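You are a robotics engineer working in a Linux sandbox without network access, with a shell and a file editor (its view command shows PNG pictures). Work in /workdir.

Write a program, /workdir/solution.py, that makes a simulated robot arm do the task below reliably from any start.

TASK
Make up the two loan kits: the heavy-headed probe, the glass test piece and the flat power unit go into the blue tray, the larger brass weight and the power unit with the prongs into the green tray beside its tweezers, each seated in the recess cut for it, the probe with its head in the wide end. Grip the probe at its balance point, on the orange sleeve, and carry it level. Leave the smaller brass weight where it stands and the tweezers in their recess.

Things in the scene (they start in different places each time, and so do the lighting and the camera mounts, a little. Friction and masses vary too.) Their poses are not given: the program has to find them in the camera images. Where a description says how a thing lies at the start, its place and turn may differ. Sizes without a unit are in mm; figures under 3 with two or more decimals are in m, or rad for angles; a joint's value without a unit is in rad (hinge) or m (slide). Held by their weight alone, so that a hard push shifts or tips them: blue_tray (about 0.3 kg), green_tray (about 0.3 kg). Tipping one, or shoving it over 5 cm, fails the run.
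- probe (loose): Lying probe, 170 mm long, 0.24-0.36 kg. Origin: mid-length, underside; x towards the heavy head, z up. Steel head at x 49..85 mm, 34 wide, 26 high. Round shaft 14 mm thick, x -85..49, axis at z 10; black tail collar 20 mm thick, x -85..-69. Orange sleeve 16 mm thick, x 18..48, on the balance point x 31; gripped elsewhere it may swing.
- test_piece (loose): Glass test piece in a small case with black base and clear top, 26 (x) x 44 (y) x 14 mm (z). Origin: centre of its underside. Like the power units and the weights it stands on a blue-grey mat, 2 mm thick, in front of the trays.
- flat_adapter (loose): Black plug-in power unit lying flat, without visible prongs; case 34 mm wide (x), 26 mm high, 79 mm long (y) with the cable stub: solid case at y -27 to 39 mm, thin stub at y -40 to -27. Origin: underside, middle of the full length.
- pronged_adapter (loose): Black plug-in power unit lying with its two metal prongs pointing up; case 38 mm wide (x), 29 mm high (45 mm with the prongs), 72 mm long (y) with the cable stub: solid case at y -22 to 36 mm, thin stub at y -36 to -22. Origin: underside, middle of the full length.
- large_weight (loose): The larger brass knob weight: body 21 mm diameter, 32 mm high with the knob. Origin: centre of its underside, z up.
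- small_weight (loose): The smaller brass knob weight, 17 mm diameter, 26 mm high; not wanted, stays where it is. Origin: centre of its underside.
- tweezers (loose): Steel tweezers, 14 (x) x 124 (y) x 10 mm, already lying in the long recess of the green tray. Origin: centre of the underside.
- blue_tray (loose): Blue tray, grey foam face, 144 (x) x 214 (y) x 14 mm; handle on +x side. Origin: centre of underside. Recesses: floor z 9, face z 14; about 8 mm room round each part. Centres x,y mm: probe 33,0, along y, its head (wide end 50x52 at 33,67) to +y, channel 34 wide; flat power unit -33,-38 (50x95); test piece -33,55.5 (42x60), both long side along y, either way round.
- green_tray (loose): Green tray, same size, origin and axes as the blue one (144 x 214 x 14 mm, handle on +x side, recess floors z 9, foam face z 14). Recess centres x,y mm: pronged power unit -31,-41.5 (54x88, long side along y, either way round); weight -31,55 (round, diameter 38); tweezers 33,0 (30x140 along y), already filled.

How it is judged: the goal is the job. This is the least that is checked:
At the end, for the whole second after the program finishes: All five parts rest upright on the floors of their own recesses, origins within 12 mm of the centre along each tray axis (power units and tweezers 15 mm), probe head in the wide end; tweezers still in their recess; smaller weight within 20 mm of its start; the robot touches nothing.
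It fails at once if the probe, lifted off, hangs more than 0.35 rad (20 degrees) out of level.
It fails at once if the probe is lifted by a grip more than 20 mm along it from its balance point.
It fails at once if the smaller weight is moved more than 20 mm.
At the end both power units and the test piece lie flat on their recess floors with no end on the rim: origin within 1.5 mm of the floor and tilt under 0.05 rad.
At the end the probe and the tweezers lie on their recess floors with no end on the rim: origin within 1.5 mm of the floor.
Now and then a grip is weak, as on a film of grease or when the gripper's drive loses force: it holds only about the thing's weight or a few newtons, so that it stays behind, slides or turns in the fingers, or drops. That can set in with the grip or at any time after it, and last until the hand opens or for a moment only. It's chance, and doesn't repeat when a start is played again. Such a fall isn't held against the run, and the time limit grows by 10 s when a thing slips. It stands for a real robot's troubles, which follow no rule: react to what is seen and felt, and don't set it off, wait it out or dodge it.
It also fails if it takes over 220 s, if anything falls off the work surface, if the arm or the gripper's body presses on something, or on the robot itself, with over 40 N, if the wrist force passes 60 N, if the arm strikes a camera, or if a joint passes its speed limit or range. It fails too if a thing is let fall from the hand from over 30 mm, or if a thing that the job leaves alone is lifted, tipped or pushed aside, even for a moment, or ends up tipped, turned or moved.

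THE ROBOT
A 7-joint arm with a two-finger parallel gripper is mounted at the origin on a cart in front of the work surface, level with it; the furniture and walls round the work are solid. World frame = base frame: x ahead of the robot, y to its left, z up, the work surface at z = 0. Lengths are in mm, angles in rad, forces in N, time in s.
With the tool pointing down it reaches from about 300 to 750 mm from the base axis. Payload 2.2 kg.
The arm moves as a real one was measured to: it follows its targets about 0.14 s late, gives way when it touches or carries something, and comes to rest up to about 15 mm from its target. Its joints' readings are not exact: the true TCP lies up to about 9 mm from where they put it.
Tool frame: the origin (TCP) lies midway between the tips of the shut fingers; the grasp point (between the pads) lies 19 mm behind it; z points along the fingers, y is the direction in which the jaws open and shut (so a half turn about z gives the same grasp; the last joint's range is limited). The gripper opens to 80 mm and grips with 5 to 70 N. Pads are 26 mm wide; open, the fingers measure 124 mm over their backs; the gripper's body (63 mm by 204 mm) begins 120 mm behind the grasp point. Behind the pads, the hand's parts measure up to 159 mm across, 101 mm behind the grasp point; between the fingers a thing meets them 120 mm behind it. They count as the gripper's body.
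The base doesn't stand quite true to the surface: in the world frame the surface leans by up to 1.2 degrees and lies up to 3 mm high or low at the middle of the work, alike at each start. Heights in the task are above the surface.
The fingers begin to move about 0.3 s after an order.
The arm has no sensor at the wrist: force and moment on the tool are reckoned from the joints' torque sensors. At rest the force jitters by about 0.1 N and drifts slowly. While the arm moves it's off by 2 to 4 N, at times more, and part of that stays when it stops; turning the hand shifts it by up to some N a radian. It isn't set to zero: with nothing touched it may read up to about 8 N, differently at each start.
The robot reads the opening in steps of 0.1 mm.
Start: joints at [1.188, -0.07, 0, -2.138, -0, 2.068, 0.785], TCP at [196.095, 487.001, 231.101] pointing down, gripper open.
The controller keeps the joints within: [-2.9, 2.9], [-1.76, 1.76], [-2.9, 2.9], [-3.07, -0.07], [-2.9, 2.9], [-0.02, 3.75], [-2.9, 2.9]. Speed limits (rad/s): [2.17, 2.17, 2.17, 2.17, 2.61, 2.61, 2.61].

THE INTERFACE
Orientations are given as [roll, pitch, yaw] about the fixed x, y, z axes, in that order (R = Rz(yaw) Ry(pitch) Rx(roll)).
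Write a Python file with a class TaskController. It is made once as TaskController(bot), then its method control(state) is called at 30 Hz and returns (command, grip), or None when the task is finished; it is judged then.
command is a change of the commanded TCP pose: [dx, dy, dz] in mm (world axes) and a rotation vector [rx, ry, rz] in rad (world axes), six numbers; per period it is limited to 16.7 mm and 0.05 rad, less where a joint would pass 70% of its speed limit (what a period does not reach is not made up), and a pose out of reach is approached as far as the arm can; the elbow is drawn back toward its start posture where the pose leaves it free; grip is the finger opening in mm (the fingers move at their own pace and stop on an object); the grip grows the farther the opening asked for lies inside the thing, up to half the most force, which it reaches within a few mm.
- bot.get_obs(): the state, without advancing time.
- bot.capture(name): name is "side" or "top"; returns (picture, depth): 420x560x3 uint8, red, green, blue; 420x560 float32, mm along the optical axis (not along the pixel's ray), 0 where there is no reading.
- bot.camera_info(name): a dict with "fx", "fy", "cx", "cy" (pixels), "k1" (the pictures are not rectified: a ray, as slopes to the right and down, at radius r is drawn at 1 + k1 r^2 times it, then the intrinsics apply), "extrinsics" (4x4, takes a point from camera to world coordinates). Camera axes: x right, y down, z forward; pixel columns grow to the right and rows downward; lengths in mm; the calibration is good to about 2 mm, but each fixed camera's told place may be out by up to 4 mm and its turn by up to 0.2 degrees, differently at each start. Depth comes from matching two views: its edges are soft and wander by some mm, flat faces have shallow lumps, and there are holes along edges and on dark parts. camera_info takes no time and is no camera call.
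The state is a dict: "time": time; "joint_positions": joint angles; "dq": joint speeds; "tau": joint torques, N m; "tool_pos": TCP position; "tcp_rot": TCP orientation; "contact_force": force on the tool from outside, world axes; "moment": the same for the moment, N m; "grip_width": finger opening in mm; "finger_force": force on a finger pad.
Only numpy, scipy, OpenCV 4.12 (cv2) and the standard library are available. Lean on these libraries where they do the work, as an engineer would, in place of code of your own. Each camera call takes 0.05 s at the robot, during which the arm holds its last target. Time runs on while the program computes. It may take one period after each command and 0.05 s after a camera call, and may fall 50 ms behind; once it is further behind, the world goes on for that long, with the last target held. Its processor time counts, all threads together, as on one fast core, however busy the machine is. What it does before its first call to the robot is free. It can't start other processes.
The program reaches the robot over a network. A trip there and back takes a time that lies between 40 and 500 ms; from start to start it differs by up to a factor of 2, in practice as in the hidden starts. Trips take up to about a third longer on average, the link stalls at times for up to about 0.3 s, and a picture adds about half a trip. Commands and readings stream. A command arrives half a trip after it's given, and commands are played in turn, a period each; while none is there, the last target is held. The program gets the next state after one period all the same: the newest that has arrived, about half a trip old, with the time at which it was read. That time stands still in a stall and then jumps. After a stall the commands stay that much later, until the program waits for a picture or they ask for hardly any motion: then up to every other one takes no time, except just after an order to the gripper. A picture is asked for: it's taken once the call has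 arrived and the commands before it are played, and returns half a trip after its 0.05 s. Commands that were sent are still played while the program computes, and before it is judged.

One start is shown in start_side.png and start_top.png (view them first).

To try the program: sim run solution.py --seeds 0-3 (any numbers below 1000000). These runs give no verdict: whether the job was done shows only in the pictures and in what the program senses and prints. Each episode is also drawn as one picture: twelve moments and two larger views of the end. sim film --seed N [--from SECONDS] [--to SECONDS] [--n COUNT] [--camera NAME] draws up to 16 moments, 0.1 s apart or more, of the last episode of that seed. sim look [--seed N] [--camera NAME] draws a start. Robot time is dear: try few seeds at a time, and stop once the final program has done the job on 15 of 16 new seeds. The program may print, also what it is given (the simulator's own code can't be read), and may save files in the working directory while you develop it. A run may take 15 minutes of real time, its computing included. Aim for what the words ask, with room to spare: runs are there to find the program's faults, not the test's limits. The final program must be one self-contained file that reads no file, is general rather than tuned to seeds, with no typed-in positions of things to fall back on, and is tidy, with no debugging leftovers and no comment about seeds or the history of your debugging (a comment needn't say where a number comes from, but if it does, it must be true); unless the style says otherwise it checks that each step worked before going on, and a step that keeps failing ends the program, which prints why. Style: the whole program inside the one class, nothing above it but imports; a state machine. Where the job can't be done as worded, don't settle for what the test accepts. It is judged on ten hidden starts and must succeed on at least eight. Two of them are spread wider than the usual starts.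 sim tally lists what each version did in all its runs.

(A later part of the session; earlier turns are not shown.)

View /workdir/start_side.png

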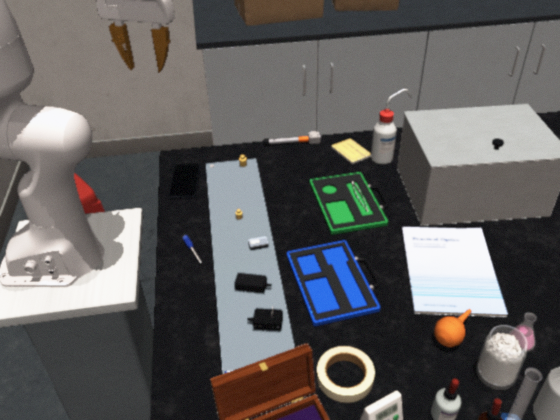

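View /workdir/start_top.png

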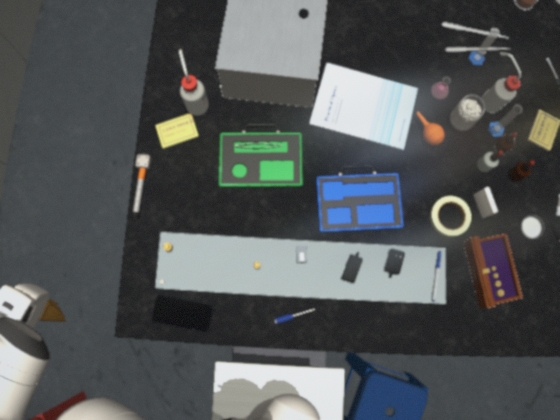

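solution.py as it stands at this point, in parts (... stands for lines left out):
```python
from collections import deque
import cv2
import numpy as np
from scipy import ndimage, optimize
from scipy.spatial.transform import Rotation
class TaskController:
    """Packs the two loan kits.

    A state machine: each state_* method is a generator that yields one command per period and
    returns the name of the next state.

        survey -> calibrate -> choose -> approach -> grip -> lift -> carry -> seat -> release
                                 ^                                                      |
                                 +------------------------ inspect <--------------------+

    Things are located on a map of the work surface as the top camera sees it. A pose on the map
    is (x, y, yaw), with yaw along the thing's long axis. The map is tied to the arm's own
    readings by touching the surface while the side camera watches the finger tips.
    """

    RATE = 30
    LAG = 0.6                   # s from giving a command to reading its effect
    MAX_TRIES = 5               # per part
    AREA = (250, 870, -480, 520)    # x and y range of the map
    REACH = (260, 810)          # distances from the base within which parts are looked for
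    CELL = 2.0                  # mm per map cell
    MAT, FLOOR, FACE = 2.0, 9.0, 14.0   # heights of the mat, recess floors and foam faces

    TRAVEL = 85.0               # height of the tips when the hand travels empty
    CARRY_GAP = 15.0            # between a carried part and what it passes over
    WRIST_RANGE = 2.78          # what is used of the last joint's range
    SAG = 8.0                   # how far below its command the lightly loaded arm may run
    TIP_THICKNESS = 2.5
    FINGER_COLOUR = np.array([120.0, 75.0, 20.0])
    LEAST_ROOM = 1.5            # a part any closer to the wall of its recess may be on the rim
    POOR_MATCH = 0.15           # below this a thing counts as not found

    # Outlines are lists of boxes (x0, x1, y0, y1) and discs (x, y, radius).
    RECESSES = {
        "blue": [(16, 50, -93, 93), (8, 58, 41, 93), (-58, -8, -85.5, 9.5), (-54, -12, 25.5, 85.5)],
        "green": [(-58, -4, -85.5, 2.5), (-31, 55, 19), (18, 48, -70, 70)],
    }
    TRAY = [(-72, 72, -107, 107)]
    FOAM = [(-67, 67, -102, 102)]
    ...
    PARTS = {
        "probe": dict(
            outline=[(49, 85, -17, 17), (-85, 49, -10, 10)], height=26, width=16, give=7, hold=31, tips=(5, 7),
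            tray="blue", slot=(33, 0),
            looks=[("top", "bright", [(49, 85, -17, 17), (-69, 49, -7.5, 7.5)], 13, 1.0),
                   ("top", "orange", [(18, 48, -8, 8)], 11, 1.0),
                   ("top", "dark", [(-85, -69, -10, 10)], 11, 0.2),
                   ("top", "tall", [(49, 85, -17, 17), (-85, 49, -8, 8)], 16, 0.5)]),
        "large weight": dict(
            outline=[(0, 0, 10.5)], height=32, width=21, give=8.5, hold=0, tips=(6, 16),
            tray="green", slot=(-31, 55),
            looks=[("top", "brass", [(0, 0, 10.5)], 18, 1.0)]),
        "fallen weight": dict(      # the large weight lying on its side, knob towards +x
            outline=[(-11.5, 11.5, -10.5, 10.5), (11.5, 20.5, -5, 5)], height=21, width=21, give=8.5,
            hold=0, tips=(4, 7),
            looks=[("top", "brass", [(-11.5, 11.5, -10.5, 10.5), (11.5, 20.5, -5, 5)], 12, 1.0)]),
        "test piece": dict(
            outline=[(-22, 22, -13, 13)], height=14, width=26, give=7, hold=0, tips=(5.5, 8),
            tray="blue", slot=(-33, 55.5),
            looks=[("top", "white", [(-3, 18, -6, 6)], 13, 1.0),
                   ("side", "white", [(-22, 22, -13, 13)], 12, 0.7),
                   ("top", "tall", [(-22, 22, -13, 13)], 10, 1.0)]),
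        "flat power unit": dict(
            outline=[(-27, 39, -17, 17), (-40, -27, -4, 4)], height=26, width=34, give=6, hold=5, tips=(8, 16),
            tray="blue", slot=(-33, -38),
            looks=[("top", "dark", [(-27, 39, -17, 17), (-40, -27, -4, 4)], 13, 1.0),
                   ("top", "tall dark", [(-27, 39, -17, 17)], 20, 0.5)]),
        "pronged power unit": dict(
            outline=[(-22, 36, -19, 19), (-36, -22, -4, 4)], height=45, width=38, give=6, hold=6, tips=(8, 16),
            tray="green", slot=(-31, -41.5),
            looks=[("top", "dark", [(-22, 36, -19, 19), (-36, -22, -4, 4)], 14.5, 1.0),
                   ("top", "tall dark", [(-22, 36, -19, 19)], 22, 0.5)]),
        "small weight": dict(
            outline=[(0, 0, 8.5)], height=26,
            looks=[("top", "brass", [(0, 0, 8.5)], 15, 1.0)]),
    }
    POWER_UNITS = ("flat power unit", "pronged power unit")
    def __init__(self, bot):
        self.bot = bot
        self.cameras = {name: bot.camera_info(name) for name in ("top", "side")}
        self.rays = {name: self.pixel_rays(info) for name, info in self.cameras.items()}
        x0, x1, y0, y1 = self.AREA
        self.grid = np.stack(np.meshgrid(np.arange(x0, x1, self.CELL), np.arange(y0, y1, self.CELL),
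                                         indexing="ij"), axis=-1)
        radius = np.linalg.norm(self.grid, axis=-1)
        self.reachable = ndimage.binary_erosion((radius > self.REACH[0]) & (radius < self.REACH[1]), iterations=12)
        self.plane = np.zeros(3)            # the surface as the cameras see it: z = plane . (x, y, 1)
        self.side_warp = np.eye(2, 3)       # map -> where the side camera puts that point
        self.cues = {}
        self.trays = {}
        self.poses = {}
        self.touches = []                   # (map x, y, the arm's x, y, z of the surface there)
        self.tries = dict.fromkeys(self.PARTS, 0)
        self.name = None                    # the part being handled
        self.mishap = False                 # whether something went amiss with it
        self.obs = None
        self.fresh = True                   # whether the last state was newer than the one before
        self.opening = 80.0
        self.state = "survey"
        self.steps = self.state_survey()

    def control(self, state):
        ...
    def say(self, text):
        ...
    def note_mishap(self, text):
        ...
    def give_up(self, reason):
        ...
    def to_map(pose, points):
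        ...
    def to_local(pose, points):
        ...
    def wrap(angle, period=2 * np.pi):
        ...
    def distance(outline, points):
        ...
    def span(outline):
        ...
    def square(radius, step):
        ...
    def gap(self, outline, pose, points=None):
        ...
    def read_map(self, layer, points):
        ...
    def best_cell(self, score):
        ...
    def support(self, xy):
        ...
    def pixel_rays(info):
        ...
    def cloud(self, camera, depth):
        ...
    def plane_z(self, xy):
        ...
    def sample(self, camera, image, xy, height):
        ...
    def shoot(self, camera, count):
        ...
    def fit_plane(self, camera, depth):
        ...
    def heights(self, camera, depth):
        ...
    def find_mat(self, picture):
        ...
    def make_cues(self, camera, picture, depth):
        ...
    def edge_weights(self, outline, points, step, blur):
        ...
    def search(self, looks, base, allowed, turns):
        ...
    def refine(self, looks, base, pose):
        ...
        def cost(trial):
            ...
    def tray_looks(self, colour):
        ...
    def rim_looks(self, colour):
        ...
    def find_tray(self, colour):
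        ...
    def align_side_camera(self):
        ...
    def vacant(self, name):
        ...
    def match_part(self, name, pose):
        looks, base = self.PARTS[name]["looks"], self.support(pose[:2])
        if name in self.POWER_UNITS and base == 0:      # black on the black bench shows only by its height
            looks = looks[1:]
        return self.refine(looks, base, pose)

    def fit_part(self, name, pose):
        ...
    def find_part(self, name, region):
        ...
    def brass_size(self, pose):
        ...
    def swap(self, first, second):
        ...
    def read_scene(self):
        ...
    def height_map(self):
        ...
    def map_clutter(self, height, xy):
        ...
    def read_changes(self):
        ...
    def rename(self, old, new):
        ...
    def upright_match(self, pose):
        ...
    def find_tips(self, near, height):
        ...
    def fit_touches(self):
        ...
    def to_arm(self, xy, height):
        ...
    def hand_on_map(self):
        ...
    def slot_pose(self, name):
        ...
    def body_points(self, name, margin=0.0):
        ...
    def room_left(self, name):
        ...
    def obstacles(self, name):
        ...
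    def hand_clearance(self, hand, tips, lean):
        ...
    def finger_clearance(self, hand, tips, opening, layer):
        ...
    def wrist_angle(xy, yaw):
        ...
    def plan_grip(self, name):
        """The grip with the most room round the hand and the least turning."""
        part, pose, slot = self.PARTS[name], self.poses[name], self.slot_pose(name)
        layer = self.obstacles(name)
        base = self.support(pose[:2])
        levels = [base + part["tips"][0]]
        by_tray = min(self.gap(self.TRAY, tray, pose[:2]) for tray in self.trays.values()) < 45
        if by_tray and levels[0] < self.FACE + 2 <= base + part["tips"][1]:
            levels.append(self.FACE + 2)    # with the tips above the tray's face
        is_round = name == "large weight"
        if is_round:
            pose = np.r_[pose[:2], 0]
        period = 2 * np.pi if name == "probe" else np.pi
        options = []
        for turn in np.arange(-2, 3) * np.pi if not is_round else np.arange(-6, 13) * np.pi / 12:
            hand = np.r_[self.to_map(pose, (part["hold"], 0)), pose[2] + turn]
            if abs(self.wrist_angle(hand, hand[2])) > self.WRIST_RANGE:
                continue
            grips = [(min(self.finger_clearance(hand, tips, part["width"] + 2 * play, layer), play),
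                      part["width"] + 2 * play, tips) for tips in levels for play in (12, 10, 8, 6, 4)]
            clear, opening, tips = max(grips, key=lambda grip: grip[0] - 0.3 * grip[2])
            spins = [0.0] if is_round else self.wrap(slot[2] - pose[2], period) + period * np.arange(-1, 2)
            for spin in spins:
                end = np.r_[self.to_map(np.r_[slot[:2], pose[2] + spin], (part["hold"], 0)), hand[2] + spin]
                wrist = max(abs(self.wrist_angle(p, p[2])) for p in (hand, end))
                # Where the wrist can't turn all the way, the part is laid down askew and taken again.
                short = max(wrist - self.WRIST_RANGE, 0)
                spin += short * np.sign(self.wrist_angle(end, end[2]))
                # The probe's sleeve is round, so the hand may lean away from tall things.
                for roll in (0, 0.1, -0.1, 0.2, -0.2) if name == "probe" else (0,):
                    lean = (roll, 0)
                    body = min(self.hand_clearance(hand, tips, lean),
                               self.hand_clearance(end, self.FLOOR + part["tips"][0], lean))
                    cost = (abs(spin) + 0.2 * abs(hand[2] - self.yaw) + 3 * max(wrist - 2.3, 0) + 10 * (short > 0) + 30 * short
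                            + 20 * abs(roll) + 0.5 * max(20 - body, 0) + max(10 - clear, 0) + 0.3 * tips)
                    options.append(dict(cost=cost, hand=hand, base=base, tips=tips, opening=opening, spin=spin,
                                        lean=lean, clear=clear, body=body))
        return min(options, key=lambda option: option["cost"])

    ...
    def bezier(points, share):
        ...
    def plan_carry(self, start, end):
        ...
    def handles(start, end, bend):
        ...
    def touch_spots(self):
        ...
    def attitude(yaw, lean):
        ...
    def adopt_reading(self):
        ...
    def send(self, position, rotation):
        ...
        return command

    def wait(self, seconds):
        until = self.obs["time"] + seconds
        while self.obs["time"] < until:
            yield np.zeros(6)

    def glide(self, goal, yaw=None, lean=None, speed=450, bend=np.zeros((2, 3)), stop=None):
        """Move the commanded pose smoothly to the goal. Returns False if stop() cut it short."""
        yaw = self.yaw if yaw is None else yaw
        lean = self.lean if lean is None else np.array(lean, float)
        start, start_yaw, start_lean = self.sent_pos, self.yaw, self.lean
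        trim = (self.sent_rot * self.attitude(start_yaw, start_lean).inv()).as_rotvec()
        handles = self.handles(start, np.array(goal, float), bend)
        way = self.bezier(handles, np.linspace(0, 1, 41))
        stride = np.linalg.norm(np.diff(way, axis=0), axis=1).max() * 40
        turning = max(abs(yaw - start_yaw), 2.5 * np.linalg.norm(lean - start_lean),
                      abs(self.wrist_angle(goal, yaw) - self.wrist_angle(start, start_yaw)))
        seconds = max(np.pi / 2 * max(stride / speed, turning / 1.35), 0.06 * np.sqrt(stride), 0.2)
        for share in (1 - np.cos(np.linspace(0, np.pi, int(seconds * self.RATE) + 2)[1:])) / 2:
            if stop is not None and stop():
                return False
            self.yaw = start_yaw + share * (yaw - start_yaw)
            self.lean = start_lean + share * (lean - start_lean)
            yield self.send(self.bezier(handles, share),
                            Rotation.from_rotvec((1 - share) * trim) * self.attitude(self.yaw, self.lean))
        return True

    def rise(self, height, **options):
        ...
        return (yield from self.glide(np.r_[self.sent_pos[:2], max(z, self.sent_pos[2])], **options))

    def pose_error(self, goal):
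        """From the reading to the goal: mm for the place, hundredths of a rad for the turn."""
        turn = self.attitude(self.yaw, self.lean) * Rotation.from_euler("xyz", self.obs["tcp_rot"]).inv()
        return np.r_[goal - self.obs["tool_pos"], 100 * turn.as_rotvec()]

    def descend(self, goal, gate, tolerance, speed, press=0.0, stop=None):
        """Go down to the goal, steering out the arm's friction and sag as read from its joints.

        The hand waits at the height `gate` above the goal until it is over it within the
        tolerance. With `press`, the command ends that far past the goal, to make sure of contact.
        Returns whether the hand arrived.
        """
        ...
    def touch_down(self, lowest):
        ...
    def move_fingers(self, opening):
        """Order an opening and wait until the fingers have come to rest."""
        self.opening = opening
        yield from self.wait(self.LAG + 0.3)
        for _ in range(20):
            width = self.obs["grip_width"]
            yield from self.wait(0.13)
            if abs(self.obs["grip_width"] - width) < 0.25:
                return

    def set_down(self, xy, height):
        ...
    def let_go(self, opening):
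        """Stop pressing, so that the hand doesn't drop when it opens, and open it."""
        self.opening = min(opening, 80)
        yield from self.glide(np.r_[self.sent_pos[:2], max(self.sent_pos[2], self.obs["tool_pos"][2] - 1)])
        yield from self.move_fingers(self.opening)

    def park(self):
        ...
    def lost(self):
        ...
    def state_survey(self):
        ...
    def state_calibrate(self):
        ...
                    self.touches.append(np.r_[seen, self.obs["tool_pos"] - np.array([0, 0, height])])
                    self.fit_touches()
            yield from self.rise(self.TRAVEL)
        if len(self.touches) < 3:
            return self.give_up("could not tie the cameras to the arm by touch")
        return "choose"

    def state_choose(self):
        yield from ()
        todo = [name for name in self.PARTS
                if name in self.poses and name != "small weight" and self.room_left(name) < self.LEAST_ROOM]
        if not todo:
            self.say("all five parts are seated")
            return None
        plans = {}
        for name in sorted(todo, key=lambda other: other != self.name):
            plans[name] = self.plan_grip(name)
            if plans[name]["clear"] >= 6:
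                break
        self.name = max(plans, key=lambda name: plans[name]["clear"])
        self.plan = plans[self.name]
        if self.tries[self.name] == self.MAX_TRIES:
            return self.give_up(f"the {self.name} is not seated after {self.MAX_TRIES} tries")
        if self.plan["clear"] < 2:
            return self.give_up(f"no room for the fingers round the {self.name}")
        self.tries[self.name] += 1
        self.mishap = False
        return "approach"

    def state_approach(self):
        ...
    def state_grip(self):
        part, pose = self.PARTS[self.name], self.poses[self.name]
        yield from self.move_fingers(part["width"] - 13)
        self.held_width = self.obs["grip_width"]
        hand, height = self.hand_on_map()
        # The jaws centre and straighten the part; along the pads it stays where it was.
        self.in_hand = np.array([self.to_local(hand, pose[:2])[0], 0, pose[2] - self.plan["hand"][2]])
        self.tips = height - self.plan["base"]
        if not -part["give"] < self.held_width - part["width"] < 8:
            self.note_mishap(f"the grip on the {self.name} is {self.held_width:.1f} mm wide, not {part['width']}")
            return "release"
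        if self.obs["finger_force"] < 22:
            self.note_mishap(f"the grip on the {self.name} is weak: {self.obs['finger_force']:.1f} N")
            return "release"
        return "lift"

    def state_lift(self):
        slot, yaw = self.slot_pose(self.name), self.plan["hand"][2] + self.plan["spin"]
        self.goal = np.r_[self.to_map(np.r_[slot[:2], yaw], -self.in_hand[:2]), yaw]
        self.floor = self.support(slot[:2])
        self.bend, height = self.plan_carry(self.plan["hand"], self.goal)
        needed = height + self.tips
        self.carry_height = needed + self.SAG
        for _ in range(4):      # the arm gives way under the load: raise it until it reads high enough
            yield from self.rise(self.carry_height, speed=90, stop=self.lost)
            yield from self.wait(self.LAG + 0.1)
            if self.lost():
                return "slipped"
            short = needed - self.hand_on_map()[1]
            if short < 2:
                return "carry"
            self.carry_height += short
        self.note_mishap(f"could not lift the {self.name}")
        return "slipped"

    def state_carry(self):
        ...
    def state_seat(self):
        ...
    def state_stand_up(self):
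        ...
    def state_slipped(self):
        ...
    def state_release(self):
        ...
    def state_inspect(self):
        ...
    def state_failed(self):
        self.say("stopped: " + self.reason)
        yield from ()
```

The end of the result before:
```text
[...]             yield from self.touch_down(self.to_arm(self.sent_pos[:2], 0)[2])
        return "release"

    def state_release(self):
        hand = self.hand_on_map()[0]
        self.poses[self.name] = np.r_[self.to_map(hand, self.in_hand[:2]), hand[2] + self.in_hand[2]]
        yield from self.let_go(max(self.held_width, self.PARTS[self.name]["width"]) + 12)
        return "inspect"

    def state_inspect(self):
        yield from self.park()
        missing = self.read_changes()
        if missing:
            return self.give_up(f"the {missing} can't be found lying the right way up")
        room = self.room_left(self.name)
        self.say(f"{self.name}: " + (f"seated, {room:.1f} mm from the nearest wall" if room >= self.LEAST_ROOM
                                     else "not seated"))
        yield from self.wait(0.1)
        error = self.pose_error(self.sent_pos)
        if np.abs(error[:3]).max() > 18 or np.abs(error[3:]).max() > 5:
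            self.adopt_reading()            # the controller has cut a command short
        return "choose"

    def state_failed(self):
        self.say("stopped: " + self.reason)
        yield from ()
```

```bash
cd /workdir; python3 - <<'E'
s=open('solution.py').read()
def rep(a,b,n=1):
    global s
    assert s.count(a)==n,(a,s.count(a)); s=s.replace(a,b)
rep("        return self.refine(looks, base, pose)\n","        return self.refine(looks, base, np.r_[pose[:2], self.wrap(pose[2])])\n")
rep('''        self.opening = opening
        yield from self.wait(self.LAG + 0.3)
        for _ in range(20):
            width = self.obs["grip_width"]
            yield from self.wait(0.13)
            if abs(self.obs["grip_width"] - width) < 0.25:
''','''        before, self.opening = self.obs["grip_width"], opening
        yield from self.wait(self.LAG + 0.3)
        for _ in range(15):
            width = self.obs["grip_width"]
            yield from self.wait(0.13)
            if abs(self.obs["grip_width"] - width) < 0.25 and abs(width - before) > 1:
''')
rep('''        self.opening = min(opening, 80)
        yield from self.glide(np.r_[self.sent_pos[:2], max(self.sent_pos[2], self.obs["tool_pos"][2] - 1)])
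        yield from self.move_fingers(self.opening)
''','''        self.opening = min(opening, 80)     # the fingers start only after the hand has eased off
        yield from self.glide(np.r_[self.sent_pos[:2], max(self.sent_pos[2], self.obs["tool_pos"][2] - 1)])
        yield from self.move_fingers(self.opening)
''')
rep('''            short = needed - self.hand_on_map()[1]
''','''            if self.obs["finger_force"] < self.FIRM_GRIP:
                self.note_mishap(f"the grip on the {self.name} has gone weak; putting it back")
                yield from self.set_down(self.plan["hand"][:2], self.plan["base"] + self.tips)
                return "release"
            short = needed - self.hand_on_map()[1]
''')
rep('self.obs["finger_force"] < 22','self.obs["finger_force"] < self.FIRM_GRIP')
rep("    TIP_THICKNESS = 2.5\n    FINGER_COLOUR = np.array([120.0, 75.0, 20.0])\n","    FIRM_GRIP = 25.0            # N on a pad\n    TIP_THICKNESS = 2.5         # of one finger, at its very end\n    FINGER_COLOUR = np.array([120.0, 75.0, 20.0])\n")
rep('''                    cost = (abs(spin) + 0.2 * abs(hand[2] - self.yaw) + 3 * max(wrist - 2.3, 0) + 10 * (short > 0) + 30 * short
                            + 20 * abs(roll) + 0.5 * max(20 - body, 0) + max(10 - clear, 0) + 0.3 * tips)
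''','''                    cost = (abs(spin) + 0.2 * abs(hand[2] - self.yaw) + 20 * abs(roll) + 0.3 * tips
                            + 3 * max(wrist - 2.3, 0) + 10 * (short > 0) + 30 * short
                            + 0.5 * max(20 - body, 0) + max(10 - clear, 0))
''')
rep('''                                 +------------------------ inspect <--------------------+

''','''                                 +------------------------ inspect <--------------------+

    A weak or lost grip leads to release (by way of slipped, if the part has gone), and inspect
    then finds the part for another try. A weight that has toppled is carried to the mat and goes
    through stand_up. A step that keeps failing leads to failed, which prints why.

''')
rep('''        self.obs = None
        self.fresh''','''        self.plan = None                    # how it is to be gripped
        self.in_hand = None                 # its pose in the hand
        self.tips = None                    # height of the tips above its underside
        self.obs = None
        self.fresh''')
rep('''        self.state = "survey"
''','''        self.state = "survey"
''')
rep('''    def state_choose(self):
        yield from ()
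''','''    def state_choose(self):
        yield np.zeros(6)
''')
rep('''        self.say("stopped: " + self.reason)
        yield from ()''','''        self.say("stopped: " + self.reason)
        yield np.zeros(6)''')
rep("""lean=lean, clear=clear, body=body))""","""lean=lean, clear=clear))""")
rep('''stop=None):
        """Move the commanded pose smoothly''','''stop=None):
        """Move the commanded pose smoothly''')
open('solution.py','w').write(s)
d=open('dbg.txt').read().replace("/{p['body']:.0f}","")
open('dbg.txt','w').write(d)
E
awk 'length>120' solution.py; python3 -m pyflakes solution.py 2>/dev/null; sim run solution.py --seeds 100-107
```

```text
seed 100: ran (123.67 s, 6.58 s of it while the program computed)
  peaks (forces smoothed over 0.04 s; joint_speed as a share of its limit): {'wrist_N': 12.61, 'joint_speed': 0.42}
  printed:
      41.1 s  probe: seated, 5.4 mm from the nearest wall
      61.0 s  large weight: seated, 6.9 mm from the nearest wall
      83.7 s  test piece: seated, 6.6 mm from the nearest wall
     102.2 s  flat power unit: seated, 6.5 mm from the nearest wall
     121.7 s  pronged power unit: seated, 6.2 mm from the nearest wall
     122.2 s  all five parts are seated
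seed 101: ran (130.98 s, 6.54 s of it while the program computed)
  peaks (forces smoothed over 0.04 s; joint_speed as a share of its limit): {'wrist_N': 11.37, 'joint_speed': 0.52}
  printed:
      43.1 s  probe: seated, 4.9 mm from the nearest wall
      66.2 s  large weight: seated, 7.2 mm from the nearest wall
      85.9 s  test piece: seated, 6.9 mm from the nearest wall
     106.8 s  flat power unit: seated, 5.7 mm from the nearest wall
     129.0 s  pronged power unit: seated, 7.1 mm from the nearest wall
     129.5 s  all five parts are seated
seed 102: ran (160.56 s, 7.27 s of it while the program computed)
  peaks (forces smoothed over 0.04 s; joint_speed as a share of its limit): {'wrist_N': 10.82, 'joint_speed': 0.47}
  printed:
      42.8 s  probe: seated, 5.0 mm from the nearest wall
      63.0 s  large weight: seated, 3.9 mm from the nearest wall
      84.0 s  test piece: seated, 5.7 mm from the nearest wall
     104.8 s  flat power unit: seated, 6.9 mm from the nearest wall
     114.2 s  the pronged power unit slipped
     119.7 s  pronged power unit: not seated
     127.8 s  the grip on the pronged power unit has gone weak; putting it back
     136.0 s  pronged power unit: not seated
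     158.6 s  pronged power unit: seated, 5.8 mm from the nearest wall
     159.0 s  all five parts are seated
seed 103: ran (180.22 s, 8.73 s of it while the program computed)
  peaks (forces smoothed over 0.04 s; joint_speed as a share of its limit): {'wrist_N': 14.33, 'joint_speed': 0.51}
  printed:
      45.8 s  probe: seated, 3.5 mm from the nearest wall
      65.4 s  large weight: seated, 7.2 mm from the nearest wall
      73.5 s  the grip on the test piece is weak: 7.3 N
      79.8 s  test piece: not seated
      89.5 s  the test piece slipped
      96.5 s  test piece: not seated
     106.2 s  the grip on the test piece has gone weak; putting it back
     116.0 s  test piece: not seated
     137.6 s  test piece: seated, 4.6 mm from the nearest wall
     158.1 s  flat power unit: seated, 5.4 mm from the nearest wall
     178.2 s  pronged power unit: seated, 2.8 mm from the nearest wall
     178.7 s  all five parts are seated
seed 104: ran (124.72 s, 6.35 s of it while the program computed)
  peaks (forces smoothed over 0.04 s; joint_speed as a share of its limit): {'wrist_N': 8.91, 'joint_speed': 0.57}
  printed:
      41.7 s  probe: seated, 5.5 mm from the nearest wall
      61.5 s  large weight: seated, 5.8 mm from the nearest wall
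      81.0 s  test piece: seated, 6.3 mm from the nearest wall
     101.6 s  flat power unit: seated, 6.7 mm from the nearest wall
     122.8 s  pronged power unit: seated, 6.5 mm from the nearest wall
     123.3 s  all five parts are seated
seed 105: ran (144.49 s, 7.23 s of it while the program computed)
  peaks (forces smoothed over 0.04 s; joint_speed as a share of its limit): {'wrist_N': 16.17, 'joint_speed': 0.48}
  printed:
      43.2 s  probe: seated, 5.8 mm from the nearest wall
      53.6 s  the grip on the large weight has gone weak; putting it back
      62.9 s  large weight: not seated
      82.3 s  large weight: seated, 7.8 mm from the nearest wall
     102.7 s  test piece: seated, 5.0 mm from the nearest wall
     120.9 s  flat power unit: seated, 5.9 mm from the nearest wall
     142.5 s  pronged power unit: seated, 5.9 mm from the nearest wall
     142.9 s  all five parts are seated
seed 106: ran (132.27 s, 6.73 s of it while the program computed)
  peaks (forces smoothed over 0.04 s; joint_speed as a share of its limit): {'wrist_N': 11.48, 'joint_speed': 0.51}
  printed:
      46.6 s  probe: seated, 2.1 mm from the nearest wall
      66.3 s  large weight: seated, 6.1 mm from the nearest wall
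      87.3 s  test piece: seated, 3.5 mm from the nearest wall
     109.2 s  flat power unit: seated, 3.3 mm from the nearest wall
     130.2 s  pronged power unit: seated, 6.1 mm from the nearest wall
     130.7 s  all five parts are seated
seed 107: ran (121.88 s, 6.62 s of it while the program computed)
  peaks (forces smoothed over 0.04 s; joint_speed as a share of its limit): {'wrist_N': 11.38, 'joint_speed': 0.54}
  printed:
      41.9 s  probe: seated, 2.9 mm from the nearest wall
      62.2 s  large weight: seated, 5.7 mm from the nearest wall
      80.3 s  test piece: seated, 7.1 mm from the nearest wall
     100.8 s  flat power unit: seated, 5.8 mm from the nearest wall
     119.9 s  pronged power unit: seated, 6.7 mm from the nearest wall
     120.4 s  all five parts are seated
seed 100 drawn, picture: /workdir/pics/film_50_100.png
seed 101 drawn, picture: /workdir/pics/film_50_101.png
seed 102 drawn, picture: /workdir/pics/film_50_102.png
seed 103 drawn, picture: /workdir/pics/film_50_103.png
seed 104 drawn, picture: /workdir/pics/film_50_104.png
seed 105 drawn, picture: /workdir/pics/film_50_105.png
seed 106 drawn, picture: /workdir/pics/film_50_106.png
seed 107 drawn, picture: /workdir/pics/film_50_107.png
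8 run
```

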